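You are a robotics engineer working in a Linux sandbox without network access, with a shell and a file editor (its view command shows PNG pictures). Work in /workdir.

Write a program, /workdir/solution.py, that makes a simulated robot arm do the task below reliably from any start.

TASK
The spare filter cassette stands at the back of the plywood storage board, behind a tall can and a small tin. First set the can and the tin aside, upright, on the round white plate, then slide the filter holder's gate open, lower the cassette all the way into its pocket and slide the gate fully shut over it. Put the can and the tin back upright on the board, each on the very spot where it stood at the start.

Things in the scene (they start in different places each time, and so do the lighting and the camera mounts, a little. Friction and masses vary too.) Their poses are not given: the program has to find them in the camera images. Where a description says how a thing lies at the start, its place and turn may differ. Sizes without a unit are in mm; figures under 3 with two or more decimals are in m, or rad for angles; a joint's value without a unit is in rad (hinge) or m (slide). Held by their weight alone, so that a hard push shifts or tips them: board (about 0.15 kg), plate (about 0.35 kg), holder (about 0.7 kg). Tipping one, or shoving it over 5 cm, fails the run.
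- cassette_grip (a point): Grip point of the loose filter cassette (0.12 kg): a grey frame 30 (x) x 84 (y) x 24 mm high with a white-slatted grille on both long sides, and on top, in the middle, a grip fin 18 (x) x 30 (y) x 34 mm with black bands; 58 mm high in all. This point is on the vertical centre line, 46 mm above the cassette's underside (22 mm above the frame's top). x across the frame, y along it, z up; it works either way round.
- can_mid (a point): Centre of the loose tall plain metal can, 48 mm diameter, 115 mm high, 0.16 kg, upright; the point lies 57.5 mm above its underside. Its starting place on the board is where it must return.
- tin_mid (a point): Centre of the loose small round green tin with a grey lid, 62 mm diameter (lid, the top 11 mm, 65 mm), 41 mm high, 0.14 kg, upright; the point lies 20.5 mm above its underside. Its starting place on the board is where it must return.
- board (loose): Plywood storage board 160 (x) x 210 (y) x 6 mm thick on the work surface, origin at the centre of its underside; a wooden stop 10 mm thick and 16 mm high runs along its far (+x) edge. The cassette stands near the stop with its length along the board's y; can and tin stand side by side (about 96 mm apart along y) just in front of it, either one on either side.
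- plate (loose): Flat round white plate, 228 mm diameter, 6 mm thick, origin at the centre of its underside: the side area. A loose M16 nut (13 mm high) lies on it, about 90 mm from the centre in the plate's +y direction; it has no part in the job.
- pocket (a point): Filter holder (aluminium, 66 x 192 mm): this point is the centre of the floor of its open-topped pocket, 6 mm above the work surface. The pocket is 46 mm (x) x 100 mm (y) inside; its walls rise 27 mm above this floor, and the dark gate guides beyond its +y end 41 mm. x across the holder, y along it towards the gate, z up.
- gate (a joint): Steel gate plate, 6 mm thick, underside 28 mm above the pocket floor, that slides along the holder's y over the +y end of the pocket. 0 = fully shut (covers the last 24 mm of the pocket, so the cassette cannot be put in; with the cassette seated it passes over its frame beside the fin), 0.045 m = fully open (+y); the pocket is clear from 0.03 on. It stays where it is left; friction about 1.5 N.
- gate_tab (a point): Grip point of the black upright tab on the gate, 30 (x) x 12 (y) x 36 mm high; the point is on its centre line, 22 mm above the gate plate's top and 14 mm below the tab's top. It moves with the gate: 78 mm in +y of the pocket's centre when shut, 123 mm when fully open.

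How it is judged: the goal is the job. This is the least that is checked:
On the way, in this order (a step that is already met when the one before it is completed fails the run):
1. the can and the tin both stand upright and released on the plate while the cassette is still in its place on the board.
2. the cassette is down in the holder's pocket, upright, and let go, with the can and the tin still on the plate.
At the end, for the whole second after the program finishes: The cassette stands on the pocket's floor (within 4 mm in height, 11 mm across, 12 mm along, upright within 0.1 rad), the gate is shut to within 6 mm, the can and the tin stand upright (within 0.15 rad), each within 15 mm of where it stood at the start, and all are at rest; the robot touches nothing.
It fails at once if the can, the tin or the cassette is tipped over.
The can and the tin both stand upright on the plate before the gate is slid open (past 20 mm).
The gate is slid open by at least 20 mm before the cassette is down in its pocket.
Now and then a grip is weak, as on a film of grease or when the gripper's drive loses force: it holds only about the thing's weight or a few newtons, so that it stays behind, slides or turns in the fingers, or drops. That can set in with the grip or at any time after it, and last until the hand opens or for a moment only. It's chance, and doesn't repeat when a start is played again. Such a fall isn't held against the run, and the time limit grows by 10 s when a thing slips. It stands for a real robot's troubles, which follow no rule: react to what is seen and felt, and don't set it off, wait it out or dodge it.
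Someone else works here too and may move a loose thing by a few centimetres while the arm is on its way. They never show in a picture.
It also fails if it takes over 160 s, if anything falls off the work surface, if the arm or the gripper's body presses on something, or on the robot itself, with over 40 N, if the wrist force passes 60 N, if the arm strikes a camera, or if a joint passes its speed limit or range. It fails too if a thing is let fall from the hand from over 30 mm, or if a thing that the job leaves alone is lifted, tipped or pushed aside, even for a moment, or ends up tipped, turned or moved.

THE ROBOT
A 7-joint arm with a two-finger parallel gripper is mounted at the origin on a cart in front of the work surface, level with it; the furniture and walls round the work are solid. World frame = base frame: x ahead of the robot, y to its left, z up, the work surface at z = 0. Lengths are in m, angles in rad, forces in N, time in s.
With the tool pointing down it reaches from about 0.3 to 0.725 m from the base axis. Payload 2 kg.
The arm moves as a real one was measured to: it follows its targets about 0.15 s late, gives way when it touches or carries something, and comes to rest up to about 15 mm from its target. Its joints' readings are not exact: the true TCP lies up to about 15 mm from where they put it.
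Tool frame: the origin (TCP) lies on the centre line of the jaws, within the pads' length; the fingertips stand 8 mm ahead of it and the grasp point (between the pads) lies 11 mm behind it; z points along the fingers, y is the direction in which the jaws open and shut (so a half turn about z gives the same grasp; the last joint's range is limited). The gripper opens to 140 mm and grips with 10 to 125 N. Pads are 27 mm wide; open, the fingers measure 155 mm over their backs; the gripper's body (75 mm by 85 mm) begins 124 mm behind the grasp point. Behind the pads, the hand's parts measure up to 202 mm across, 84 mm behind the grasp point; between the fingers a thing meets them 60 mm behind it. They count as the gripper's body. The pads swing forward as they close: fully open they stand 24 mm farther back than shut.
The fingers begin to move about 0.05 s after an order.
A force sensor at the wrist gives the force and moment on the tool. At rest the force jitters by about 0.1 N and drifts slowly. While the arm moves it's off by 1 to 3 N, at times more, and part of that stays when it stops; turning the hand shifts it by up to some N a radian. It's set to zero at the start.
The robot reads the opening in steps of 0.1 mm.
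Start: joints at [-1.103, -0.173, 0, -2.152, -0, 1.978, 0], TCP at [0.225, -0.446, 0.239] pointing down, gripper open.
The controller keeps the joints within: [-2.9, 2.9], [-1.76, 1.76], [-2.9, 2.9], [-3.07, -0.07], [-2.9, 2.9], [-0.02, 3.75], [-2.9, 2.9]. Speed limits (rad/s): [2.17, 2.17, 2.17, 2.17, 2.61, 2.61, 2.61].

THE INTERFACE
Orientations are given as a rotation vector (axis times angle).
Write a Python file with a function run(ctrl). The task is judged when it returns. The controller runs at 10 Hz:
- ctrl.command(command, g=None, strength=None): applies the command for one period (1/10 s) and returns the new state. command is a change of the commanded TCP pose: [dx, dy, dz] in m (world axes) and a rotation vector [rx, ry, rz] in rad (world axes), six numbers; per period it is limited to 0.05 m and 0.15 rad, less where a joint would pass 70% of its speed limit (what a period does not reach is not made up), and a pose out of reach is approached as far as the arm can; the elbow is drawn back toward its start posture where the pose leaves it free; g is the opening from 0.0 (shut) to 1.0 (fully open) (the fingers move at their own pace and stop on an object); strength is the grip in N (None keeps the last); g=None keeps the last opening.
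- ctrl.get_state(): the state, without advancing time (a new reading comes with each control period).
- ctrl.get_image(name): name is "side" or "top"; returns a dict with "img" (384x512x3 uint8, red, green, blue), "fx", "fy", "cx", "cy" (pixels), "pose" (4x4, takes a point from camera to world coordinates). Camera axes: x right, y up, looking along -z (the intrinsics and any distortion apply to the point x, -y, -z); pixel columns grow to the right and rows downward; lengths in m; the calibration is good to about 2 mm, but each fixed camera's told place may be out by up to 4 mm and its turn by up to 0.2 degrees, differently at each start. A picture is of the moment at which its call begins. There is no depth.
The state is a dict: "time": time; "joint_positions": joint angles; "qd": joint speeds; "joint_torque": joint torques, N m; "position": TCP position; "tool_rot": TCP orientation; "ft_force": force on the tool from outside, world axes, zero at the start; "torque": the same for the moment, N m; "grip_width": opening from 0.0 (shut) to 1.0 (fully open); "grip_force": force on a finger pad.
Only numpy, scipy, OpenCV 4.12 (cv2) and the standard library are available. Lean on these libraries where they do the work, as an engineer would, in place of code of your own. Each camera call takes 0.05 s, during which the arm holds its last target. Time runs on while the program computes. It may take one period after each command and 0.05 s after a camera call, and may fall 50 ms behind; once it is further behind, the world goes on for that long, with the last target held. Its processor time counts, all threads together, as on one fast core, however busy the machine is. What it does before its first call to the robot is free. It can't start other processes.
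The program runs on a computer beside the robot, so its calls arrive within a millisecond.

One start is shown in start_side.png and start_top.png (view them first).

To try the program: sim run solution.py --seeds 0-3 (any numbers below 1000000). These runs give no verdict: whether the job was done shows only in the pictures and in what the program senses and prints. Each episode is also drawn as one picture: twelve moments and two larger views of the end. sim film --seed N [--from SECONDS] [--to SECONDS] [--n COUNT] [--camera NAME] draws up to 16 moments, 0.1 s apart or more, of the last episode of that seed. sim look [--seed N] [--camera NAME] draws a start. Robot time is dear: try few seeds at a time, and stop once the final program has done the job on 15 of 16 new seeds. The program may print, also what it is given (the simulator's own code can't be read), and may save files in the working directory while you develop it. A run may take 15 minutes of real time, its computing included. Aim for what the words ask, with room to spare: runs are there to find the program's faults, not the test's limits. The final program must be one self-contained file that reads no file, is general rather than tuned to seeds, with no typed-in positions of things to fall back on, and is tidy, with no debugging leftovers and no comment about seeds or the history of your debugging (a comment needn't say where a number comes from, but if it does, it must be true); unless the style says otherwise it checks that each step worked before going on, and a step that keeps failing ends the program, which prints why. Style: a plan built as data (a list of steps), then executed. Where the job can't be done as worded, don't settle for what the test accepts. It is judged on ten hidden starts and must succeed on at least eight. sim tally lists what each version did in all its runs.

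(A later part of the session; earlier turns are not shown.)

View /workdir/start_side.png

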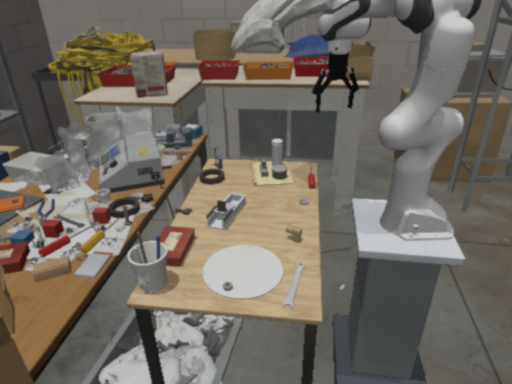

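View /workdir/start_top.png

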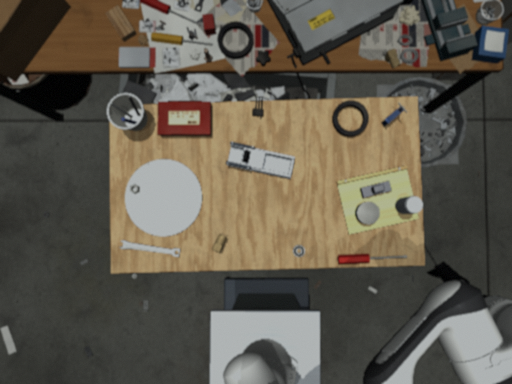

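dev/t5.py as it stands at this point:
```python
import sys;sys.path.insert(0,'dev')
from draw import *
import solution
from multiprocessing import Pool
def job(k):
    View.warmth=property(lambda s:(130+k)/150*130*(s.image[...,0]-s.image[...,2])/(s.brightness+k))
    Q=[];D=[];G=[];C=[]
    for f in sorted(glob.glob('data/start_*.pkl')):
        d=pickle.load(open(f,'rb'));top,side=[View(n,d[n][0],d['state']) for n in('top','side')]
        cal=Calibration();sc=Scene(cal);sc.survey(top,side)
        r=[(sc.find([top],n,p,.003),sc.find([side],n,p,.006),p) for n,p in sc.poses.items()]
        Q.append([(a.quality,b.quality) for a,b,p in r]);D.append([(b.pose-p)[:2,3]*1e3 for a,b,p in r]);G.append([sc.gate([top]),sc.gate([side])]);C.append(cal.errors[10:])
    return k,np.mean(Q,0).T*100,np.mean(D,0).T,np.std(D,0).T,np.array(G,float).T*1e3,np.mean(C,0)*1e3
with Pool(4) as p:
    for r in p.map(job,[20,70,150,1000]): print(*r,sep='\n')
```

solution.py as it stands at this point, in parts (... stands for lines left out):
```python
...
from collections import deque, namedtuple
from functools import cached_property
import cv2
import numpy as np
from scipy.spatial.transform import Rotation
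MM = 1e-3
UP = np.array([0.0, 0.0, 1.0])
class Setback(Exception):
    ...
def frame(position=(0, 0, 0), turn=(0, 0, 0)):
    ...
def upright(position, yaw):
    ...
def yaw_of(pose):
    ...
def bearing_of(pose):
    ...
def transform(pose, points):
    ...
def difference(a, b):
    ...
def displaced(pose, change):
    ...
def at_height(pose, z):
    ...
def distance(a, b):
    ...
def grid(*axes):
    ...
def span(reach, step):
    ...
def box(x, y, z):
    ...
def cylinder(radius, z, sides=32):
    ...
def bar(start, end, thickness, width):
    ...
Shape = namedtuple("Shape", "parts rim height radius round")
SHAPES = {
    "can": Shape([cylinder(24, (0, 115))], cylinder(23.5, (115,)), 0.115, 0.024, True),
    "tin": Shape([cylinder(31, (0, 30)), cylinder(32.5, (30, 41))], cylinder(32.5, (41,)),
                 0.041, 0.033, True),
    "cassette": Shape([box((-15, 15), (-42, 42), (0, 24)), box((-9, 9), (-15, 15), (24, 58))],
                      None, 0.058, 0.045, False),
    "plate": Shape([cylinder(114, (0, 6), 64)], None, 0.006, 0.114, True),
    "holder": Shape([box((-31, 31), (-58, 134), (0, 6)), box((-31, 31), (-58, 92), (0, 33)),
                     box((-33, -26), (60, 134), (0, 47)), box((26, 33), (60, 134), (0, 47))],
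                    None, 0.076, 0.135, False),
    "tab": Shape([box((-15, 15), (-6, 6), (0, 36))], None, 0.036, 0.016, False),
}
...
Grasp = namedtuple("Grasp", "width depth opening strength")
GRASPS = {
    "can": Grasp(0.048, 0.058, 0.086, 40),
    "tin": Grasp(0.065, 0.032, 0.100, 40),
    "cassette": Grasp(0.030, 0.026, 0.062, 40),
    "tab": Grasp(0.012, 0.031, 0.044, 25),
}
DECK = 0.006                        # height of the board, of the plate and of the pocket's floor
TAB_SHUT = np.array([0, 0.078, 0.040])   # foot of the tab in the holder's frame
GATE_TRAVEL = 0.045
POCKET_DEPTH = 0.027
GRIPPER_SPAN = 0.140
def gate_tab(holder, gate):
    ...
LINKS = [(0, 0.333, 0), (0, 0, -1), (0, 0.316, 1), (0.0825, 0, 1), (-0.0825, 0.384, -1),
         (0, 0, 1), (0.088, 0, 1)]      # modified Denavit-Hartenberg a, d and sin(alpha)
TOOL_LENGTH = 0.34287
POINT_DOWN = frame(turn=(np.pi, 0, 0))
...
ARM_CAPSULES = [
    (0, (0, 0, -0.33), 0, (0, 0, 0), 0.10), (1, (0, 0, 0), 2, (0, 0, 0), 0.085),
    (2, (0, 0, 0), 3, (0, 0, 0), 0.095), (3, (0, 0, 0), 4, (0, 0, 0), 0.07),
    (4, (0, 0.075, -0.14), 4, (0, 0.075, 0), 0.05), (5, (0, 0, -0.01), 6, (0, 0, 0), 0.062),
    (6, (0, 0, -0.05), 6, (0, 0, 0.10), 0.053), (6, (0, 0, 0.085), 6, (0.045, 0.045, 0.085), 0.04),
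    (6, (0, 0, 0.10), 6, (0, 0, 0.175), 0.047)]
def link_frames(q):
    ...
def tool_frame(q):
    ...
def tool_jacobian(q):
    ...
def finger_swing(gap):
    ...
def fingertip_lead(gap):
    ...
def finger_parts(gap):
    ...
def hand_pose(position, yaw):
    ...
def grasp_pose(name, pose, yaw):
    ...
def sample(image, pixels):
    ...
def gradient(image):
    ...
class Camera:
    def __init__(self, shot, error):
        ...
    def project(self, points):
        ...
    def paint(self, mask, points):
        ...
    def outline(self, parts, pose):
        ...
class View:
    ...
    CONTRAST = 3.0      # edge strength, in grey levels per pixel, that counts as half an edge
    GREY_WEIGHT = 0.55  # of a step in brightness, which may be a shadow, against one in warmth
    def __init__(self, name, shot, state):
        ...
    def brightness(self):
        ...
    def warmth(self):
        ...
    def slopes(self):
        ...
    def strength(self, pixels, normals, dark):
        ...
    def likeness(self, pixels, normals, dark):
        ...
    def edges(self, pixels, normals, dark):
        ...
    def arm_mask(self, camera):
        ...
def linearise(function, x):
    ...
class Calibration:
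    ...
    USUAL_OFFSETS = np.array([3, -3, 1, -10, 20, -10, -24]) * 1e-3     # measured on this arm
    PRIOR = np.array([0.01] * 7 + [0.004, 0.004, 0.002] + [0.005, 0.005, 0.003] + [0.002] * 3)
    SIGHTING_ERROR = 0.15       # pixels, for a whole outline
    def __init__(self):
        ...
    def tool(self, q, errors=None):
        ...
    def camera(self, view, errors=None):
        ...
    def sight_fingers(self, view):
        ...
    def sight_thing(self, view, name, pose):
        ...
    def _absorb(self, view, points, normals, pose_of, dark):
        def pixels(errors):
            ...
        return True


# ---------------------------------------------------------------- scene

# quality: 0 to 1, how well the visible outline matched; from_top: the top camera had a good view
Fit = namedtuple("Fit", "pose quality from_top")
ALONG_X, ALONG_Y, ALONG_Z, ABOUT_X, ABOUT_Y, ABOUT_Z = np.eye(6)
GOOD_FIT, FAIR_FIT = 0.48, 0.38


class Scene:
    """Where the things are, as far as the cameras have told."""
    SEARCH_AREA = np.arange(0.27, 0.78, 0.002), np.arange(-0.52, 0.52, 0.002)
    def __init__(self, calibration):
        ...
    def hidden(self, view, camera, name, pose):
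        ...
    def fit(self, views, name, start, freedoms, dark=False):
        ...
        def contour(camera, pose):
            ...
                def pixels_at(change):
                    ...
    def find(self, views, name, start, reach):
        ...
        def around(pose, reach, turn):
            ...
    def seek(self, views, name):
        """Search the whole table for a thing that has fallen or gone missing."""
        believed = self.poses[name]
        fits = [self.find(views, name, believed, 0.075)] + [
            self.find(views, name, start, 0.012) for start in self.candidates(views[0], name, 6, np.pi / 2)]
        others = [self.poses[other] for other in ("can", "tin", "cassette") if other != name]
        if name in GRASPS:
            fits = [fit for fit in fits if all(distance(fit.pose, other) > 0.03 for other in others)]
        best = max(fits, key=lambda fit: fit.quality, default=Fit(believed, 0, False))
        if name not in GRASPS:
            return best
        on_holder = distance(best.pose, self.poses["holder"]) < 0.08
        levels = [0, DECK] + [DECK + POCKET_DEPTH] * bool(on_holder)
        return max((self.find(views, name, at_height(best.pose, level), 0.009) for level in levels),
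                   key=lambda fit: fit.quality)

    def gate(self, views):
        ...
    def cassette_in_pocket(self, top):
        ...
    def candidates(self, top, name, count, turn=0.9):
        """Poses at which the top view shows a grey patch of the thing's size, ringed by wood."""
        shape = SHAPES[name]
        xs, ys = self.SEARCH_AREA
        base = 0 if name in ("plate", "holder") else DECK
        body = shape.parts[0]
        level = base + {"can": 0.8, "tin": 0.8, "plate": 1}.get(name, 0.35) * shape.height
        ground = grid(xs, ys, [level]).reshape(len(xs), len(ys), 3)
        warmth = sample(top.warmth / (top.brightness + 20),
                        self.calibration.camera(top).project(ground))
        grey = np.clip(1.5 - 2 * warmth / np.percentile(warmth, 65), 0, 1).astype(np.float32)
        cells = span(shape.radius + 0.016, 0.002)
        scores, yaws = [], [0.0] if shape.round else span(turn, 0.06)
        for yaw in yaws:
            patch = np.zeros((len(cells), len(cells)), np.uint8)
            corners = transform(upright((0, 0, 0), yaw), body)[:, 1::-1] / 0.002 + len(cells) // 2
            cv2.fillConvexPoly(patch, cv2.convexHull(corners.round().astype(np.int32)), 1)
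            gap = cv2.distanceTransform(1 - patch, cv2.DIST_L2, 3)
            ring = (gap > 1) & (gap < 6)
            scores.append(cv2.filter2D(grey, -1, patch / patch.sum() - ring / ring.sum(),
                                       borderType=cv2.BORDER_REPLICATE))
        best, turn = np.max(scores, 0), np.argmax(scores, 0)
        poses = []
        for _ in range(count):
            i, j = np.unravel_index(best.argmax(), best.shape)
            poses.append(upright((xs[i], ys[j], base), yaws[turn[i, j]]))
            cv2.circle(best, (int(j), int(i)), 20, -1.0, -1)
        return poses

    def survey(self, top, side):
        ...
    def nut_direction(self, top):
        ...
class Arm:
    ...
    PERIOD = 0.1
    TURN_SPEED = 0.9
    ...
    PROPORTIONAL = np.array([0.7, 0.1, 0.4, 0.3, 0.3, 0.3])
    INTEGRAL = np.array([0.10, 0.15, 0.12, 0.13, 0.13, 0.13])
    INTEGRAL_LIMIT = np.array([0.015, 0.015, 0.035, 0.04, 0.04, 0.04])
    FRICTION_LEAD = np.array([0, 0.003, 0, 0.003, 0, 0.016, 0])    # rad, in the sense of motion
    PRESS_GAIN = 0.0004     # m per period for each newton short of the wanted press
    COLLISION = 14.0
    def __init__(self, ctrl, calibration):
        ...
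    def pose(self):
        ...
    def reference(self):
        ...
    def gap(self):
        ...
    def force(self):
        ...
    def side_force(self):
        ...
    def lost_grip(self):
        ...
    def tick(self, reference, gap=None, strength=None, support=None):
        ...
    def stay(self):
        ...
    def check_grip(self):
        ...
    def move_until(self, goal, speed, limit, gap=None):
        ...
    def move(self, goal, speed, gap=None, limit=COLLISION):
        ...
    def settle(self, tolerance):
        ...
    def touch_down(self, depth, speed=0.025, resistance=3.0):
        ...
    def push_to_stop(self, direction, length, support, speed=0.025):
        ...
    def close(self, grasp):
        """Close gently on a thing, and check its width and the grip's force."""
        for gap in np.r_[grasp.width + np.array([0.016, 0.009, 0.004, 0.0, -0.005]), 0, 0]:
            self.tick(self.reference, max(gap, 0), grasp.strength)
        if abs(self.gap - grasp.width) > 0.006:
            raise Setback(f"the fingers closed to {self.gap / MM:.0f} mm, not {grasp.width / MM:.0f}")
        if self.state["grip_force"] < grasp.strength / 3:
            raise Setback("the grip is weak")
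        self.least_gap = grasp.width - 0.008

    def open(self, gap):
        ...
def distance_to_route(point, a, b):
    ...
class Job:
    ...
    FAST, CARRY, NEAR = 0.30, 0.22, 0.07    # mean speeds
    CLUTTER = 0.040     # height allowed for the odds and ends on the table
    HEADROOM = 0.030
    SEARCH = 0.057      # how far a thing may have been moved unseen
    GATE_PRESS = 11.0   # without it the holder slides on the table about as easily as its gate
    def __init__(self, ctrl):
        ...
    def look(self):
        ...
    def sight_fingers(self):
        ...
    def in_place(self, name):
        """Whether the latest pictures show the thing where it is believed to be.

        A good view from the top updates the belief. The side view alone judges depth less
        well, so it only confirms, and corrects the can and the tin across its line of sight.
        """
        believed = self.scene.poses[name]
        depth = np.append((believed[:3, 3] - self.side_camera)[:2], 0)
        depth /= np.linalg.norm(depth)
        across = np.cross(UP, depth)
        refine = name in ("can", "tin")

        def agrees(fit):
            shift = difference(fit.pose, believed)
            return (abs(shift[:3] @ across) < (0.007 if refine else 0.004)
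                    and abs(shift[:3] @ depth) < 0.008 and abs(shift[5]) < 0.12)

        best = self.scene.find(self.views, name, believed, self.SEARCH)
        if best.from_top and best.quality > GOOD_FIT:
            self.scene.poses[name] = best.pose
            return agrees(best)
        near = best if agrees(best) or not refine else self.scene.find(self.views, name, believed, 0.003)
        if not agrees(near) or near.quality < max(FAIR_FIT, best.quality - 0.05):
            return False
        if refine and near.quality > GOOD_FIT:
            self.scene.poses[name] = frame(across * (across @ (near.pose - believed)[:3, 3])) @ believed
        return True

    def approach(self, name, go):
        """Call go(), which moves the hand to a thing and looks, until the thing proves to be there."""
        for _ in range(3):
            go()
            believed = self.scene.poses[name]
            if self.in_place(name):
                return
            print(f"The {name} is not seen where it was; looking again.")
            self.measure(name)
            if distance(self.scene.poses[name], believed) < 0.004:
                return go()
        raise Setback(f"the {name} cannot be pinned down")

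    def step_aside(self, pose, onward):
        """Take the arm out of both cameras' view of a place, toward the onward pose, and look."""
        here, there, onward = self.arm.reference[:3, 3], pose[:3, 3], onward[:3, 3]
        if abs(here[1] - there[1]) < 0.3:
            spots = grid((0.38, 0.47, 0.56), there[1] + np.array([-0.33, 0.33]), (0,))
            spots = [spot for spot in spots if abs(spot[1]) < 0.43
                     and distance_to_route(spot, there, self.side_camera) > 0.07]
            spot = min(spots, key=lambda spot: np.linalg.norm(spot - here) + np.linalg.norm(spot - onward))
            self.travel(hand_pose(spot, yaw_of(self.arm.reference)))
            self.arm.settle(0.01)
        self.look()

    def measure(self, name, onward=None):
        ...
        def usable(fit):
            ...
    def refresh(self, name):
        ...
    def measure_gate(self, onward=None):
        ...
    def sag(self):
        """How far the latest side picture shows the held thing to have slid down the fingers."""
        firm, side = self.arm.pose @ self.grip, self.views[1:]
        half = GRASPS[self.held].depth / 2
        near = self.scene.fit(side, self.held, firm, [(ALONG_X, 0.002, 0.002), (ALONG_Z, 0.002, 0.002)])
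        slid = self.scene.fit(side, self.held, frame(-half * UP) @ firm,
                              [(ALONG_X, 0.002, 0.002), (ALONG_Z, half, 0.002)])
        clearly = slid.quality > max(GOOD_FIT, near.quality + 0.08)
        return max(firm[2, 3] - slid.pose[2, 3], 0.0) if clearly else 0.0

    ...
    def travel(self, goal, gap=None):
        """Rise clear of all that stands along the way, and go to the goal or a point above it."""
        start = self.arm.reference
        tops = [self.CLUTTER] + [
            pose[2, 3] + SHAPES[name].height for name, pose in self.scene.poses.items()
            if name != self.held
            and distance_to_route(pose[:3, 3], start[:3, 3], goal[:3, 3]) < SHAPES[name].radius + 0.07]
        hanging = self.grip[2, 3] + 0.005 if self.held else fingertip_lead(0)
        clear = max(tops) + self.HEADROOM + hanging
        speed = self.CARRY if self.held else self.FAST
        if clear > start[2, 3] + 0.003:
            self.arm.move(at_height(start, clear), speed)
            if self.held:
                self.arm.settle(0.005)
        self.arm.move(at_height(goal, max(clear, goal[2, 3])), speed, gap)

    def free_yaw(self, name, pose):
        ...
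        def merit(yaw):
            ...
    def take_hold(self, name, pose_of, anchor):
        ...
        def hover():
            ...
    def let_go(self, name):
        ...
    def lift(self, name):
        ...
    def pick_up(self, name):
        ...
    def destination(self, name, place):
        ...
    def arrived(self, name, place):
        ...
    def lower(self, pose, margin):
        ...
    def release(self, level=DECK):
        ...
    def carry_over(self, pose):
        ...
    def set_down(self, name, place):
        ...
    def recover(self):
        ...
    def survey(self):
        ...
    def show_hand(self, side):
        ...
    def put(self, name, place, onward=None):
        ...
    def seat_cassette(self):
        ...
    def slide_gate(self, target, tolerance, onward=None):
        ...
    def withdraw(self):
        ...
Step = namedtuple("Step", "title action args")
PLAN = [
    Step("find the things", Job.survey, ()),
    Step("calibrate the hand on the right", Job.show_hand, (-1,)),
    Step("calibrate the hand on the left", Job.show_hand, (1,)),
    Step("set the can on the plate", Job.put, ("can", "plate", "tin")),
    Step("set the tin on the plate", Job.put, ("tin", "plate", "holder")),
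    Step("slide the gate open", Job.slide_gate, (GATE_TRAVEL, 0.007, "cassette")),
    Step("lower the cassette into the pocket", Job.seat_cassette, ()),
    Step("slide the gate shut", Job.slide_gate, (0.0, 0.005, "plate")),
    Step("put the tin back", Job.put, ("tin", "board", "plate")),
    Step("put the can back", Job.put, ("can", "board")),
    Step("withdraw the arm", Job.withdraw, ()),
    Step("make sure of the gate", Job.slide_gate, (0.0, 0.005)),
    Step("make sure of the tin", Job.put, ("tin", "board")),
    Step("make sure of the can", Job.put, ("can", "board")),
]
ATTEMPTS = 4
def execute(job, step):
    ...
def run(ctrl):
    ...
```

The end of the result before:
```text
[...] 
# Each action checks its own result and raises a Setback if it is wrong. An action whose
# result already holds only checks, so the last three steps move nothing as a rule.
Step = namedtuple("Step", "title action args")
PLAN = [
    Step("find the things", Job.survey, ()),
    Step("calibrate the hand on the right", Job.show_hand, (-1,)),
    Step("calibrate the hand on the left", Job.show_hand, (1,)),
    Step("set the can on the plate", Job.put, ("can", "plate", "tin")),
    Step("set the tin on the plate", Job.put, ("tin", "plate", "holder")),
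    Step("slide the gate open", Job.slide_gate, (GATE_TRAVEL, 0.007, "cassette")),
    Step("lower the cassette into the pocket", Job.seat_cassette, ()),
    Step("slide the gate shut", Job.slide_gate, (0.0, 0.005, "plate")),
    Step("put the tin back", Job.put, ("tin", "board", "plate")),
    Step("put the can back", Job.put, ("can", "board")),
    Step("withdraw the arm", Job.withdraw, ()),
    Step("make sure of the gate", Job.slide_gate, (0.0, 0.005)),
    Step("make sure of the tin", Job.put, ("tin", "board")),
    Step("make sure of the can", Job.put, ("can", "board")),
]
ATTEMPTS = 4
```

```bash
cd /workdir && sed -n 1130,1200p solution.py; awk 'length>100{print FILENAME": "FNR": "length}' solution.py; python -m pyflakes solution.py 2>/dev/null; tail -30 solution.py; sim tally
```

```text

def execute(job, step):
    """Try one step until it works. False if it keeps failing."""
    for attempt in range(ATTEMPTS):
        try:
            if attempt:
                job.recover()
            step.action(job, *step.args)
            print(f"{job.arm.state['time']:5.1f} s  done: {step.title}")
            return True
        except Setback as setback:
            reason = str(setback)
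            print(f"{job.arm.state['time']:5.1f} s  setback ({step.title}): {reason}")
    print(f"Stopping: could not {step.title} in {ATTEMPTS} attempts; last, {reason}.")
    return False


def run(ctrl):
    job = Job(ctrl)
    if all(execute(job, step) for step in PLAN):
        print("The job is done.")
solution.py: 487: 108
solution.py: 490: 101
solution.py: 721: 102
solution.py: 798: 105
solution.py: 802: 104
solution.py: 806: 103
solution.py: 825: 107
solution.py: 872: 104
solution.py: 886: 103
    Step("put the tin back", Job.put, ("tin", "board", "plate")),
    Step("put the can back", Job.put, ("can", "board")),
    Step("withdraw the arm", Job.withdraw, ()),
    Step("make sure of the gate", Job.slide_gate, (0.0, 0.005)),
    Step("make sure of the tin", Job.put, ("tin", "board")),
    Step("make sure of the can", Job.put, ("can", "board")),
]
ATTEMPTS = 4


def execute(job, step):
    """Try one step until it works. False if it keeps failing."""
    for attempt in range(ATTEMPTS):
        try:
            if attempt:
                job.recover()
            step.action(job, *step.args)
            print(f"{job.arm.state['time']:5.1f} s  done: {step.title}")
            return True
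        except Setback as setback:
            reason = str(setback)
            print(f"{job.arm.state['time']:5.1f} s  setback ({step.title}): {reason}")
    print(f"Stopping: could not {step.title} in {ATTEMPTS} attempts; last, {reason}.")
    return False


def run(ctrl):
    job = Job(ctrl)
    if all(execute(job, step) for step in PLAN):
        print("The job is done.")
version 1, dev/grab.py: 2 runs, on seeds 0-1; peak wrist force 0 N, highest fall 0 mm, largest shift of a thing to be left alone 0 mm
version 2, dev/grab.py: 14 runs, on seeds 2-15; peak wrist force 0 N, highest fall 0 mm, largest shift of a thing to be left alone 0 mm
version 3, dev/probe.py: 1 runs, on seeds 1; peak wrist force 2 N, highest fall 0 mm, largest shift of a thing to be left alone 0 mm
version 4, dev/probe2.py: 2 runs, on seeds 10-11; peak wrist force 2 N, highest fall 0 mm, largest shift of a thing to be left alone 0 mm
version 5, dev/rec.py: 7 runs, on seeds 1-5; peak wrist force 15 N, highest fall 0 mm, largest shift of a thing to be left alone 687 mm
version 6, dev/rec.py: 6 runs, on seeds 6-11; peak wrist force 14 N, highest fall 0 mm, largest shift of a thing to be left alone 6 mm
version 7, dev/fault.py: 3 runs, on seeds 12-14; peak wrist force 13 N, highest fall 74 mm, largest shift of a thing to be left alone 577 mm
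version 8, dev/fault.py: 2 runs, on seeds 14-15; peak wrist force 14 N, highest fall 7 mm, largest shift of a thing to be left alone 5 mm
The program as it stands hasn't run.
```

```bash
cd /workdir && cp solution.py dev/solution_before_tidy.py && python - <<'EOF'
s=open('solution.py').read()
def r(a,b):
    global s
    assert s.count(a)==1,a
    s=s.replace(a,b)
r("ALONG_X, ALONG_Y, ALONG_Z, ABOUT_X, ABOUT_Y, ABOUT_Z = np.eye(6)","ALONG_X, ALONG_Y, ALONG_Z, ABOUT_Z = np.eye(6)[[0, 1, 2, 5]]")
r("best, turn = np.max(scores, 0), np.argmax(scores, 0)","best, best_yaw = np.max(scores, 0), np.argmax(scores, 0)")
r("yaws[turn[i, j]]","yaws[best_yaw[i, j]]")
r("""        fits = [self.find(views, name, believed, 0.075)] + [
            self.find(views, name, start, 0.012) for start in self.candidates(views[0], name, 6, np.pi / 2)]
""","""        fits = [self.find(views, name, believed, 0.075)]
        fits += [self.find(views, name, start, 0.012)
                 for start in self.candidates(views[0], name, 6, np.pi / 2)]
""")
r("""            fits = [fit for fit in fits if all(distance(fit.pose, other) > 0.03 for other in others)]
""","""            fits = [fit for fit in fits
                    if all(distance(fit.pose, other) > 0.03 for other in others)]
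""")
r("""f"the fingers closed to {self.gap / MM:.0f} mm, not {grasp.width / MM:.0f}")""",
  """f"the fingers closed to {self.gap / MM:.0f} mm, "
                          f"not {grasp.width / MM:.0f} mm")""")
r("""        near = best if agrees(best) or not refine else self.scene.find(self.views, name, believed, 0.003)
""","""        near = best
        if refine and not agrees(best):
            near = self.scene.find(self.views, name, believed, 0.003)
""")
r("""            self.scene.poses[name] = frame(across * (across @ (near.pose - believed)[:3, 3])) @ believed
""","""            sideways = across @ (near.pose - believed)[:3, 3]
            self.scene.poses[name] = frame(sideways * across) @ believed
""")
r('''"""Call go(), which moves the hand to a thing and looks, until the thing proves to be there."""''',
  '''"""Call go(), which moves the hand to a thing and looks, until the thing is seen there."""''')
r("""            spot = min(spots, key=lambda spot: np.linalg.norm(spot - here) + np.linalg.norm(spot - onward))
""","""            spot = min(spots, key=lambda spot: np.linalg.norm([here, onward] - spot, axis=1).sum())
""")
r("""        near = self.scene.fit(side, self.held, firm, [(ALONG_X, 0.002, 0.002), (ALONG_Z, 0.002, 0.002)])
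""","""        near = self.scene.fit(side, self.held, firm,
                              [(ALONG_X, 0.002, 0.002), (ALONG_Z, 0.002, 0.002)])
""")
r("""            pose[2, 3] + SHAPES[name].height for name, pose in self.scene.poses.items()
            if name != self.held
            and distance_to_route(pose[:3, 3], start[:3, 3], goal[:3, 3]) < SHAPES[name].radius + 0.07]
""","""            pose[2, 3] + SHAPES[name].height for name, pose in self.scene.poses.items()
            if name != self.held
            and distance_to_route(pose[:3, 3], *route) < SHAPES[name].radius + 0.07]
""")
r("""        start = self.arm.reference
        tops = [""","""        start = self.arm.reference
        route = start[:3, 3], goal[:3, 3]
        tops = [""")
open('solution.py','w').write(s)
EOF
awk 'length>100{print FNR": "length}' solution.py; python -c "import solution" && sim run solution.py --seeds 100-103 | grep -v -e 'done: find' -e 'done: calib' -e 'done: make' -e 'done: with'
```

```text
seed 100: ran (95.0 s, 2.7 s of it while the program computed)
  peaks (forces smoothed over 0.04 s; joint_speed as a share of its limit): {'wrist_N': 14.2, 'joint_speed': 0.47}
  printed:
     20.5 s  done: set the can on the plate
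     33.2 s  done: set the tin on the plate
     42.8 s  done: slide the gate open
     55.2 s  done: lower the cassette into the pocket
     64.5 s  done: slide the gate shut
     78.3 s  done: put the tin back
     90.3 s  done: put the can back
    The job is done.
seed 101: ran (100.57 s, 2.47 s of it while the program computed)
  peaks (forces smoothed over 0.04 s; joint_speed as a share of its limit): {'wrist_N': 13.68, 'joint_speed': 0.51}
  printed:
     21.6 s  done: set the can on the plate
     35.5 s  done: set the tin on the plate
     44.3 s  done: slide the gate open
     57.6 s  done: lower the cassette into the pocket
     66.5 s  done: slide the gate shut
     81.3 s  done: put the tin back
     96.2 s  done: put the can back
    The job is done.
seed 102: ran (104.88 s, 3.28 s of it while the program computed)
  peaks (forces smoothed over 0.04 s; joint_speed as a share of its limit): {'wrist_N': 13.74, 'joint_speed': 0.47}; upsets: ['holder was moved 26 mm at 3.7 s']
  printed:
     20.7 s  done: set the can on the plate
     35.6 s  done: set the tin on the plate
    The holder is not seen where it was; looking again.
     48.9 s  done: slide the gate open
     60.7 s  done: lower the cassette into the pocket
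     70.1 s  done: slide the gate shut
     84.8 s  done: put the tin back
    100.3 s  done: put the can back
    The job is done.
seed 103: ran (101.14 s, 3.84 s of it while the program computed)
  peaks (forces smoothed over 0.04 s; joint_speed as a share of its limit): {'wrist_N': 13.11, 'joint_speed': 0.5}; upsets: ['holder was moved 18 mm at 4.4 s']
  printed:
     20.3 s  done: set the can on the plate
     33.0 s  done: set the tin on the plate
    The holder is not seen where it was; looking again.
     48.8 s  done: slide the gate open
     62.0 s  done: lower the cassette into the pocket
     71.4 s  done: slide the gate shut
     84.1 s  done: put the tin back
     96.3 s  done: put the can back
    The job is done.
seed 100 drawn, picture: /workdir/pics/film_41_100.png
seed 101 drawn, picture: /workdir/pics/film_41_101.png
seed 102 drawn, picture: /workdir/pics/film_41_102.png
seed 103 drawn, picture: /workdir/pics/film_41_103.png
4 run
```

View /workdir/pics/film_41_100.png

View /workdir/pics/film_41_101.png

View /workdir/pics/film_41_102.png

View /workdir/pics/film_41_103.png

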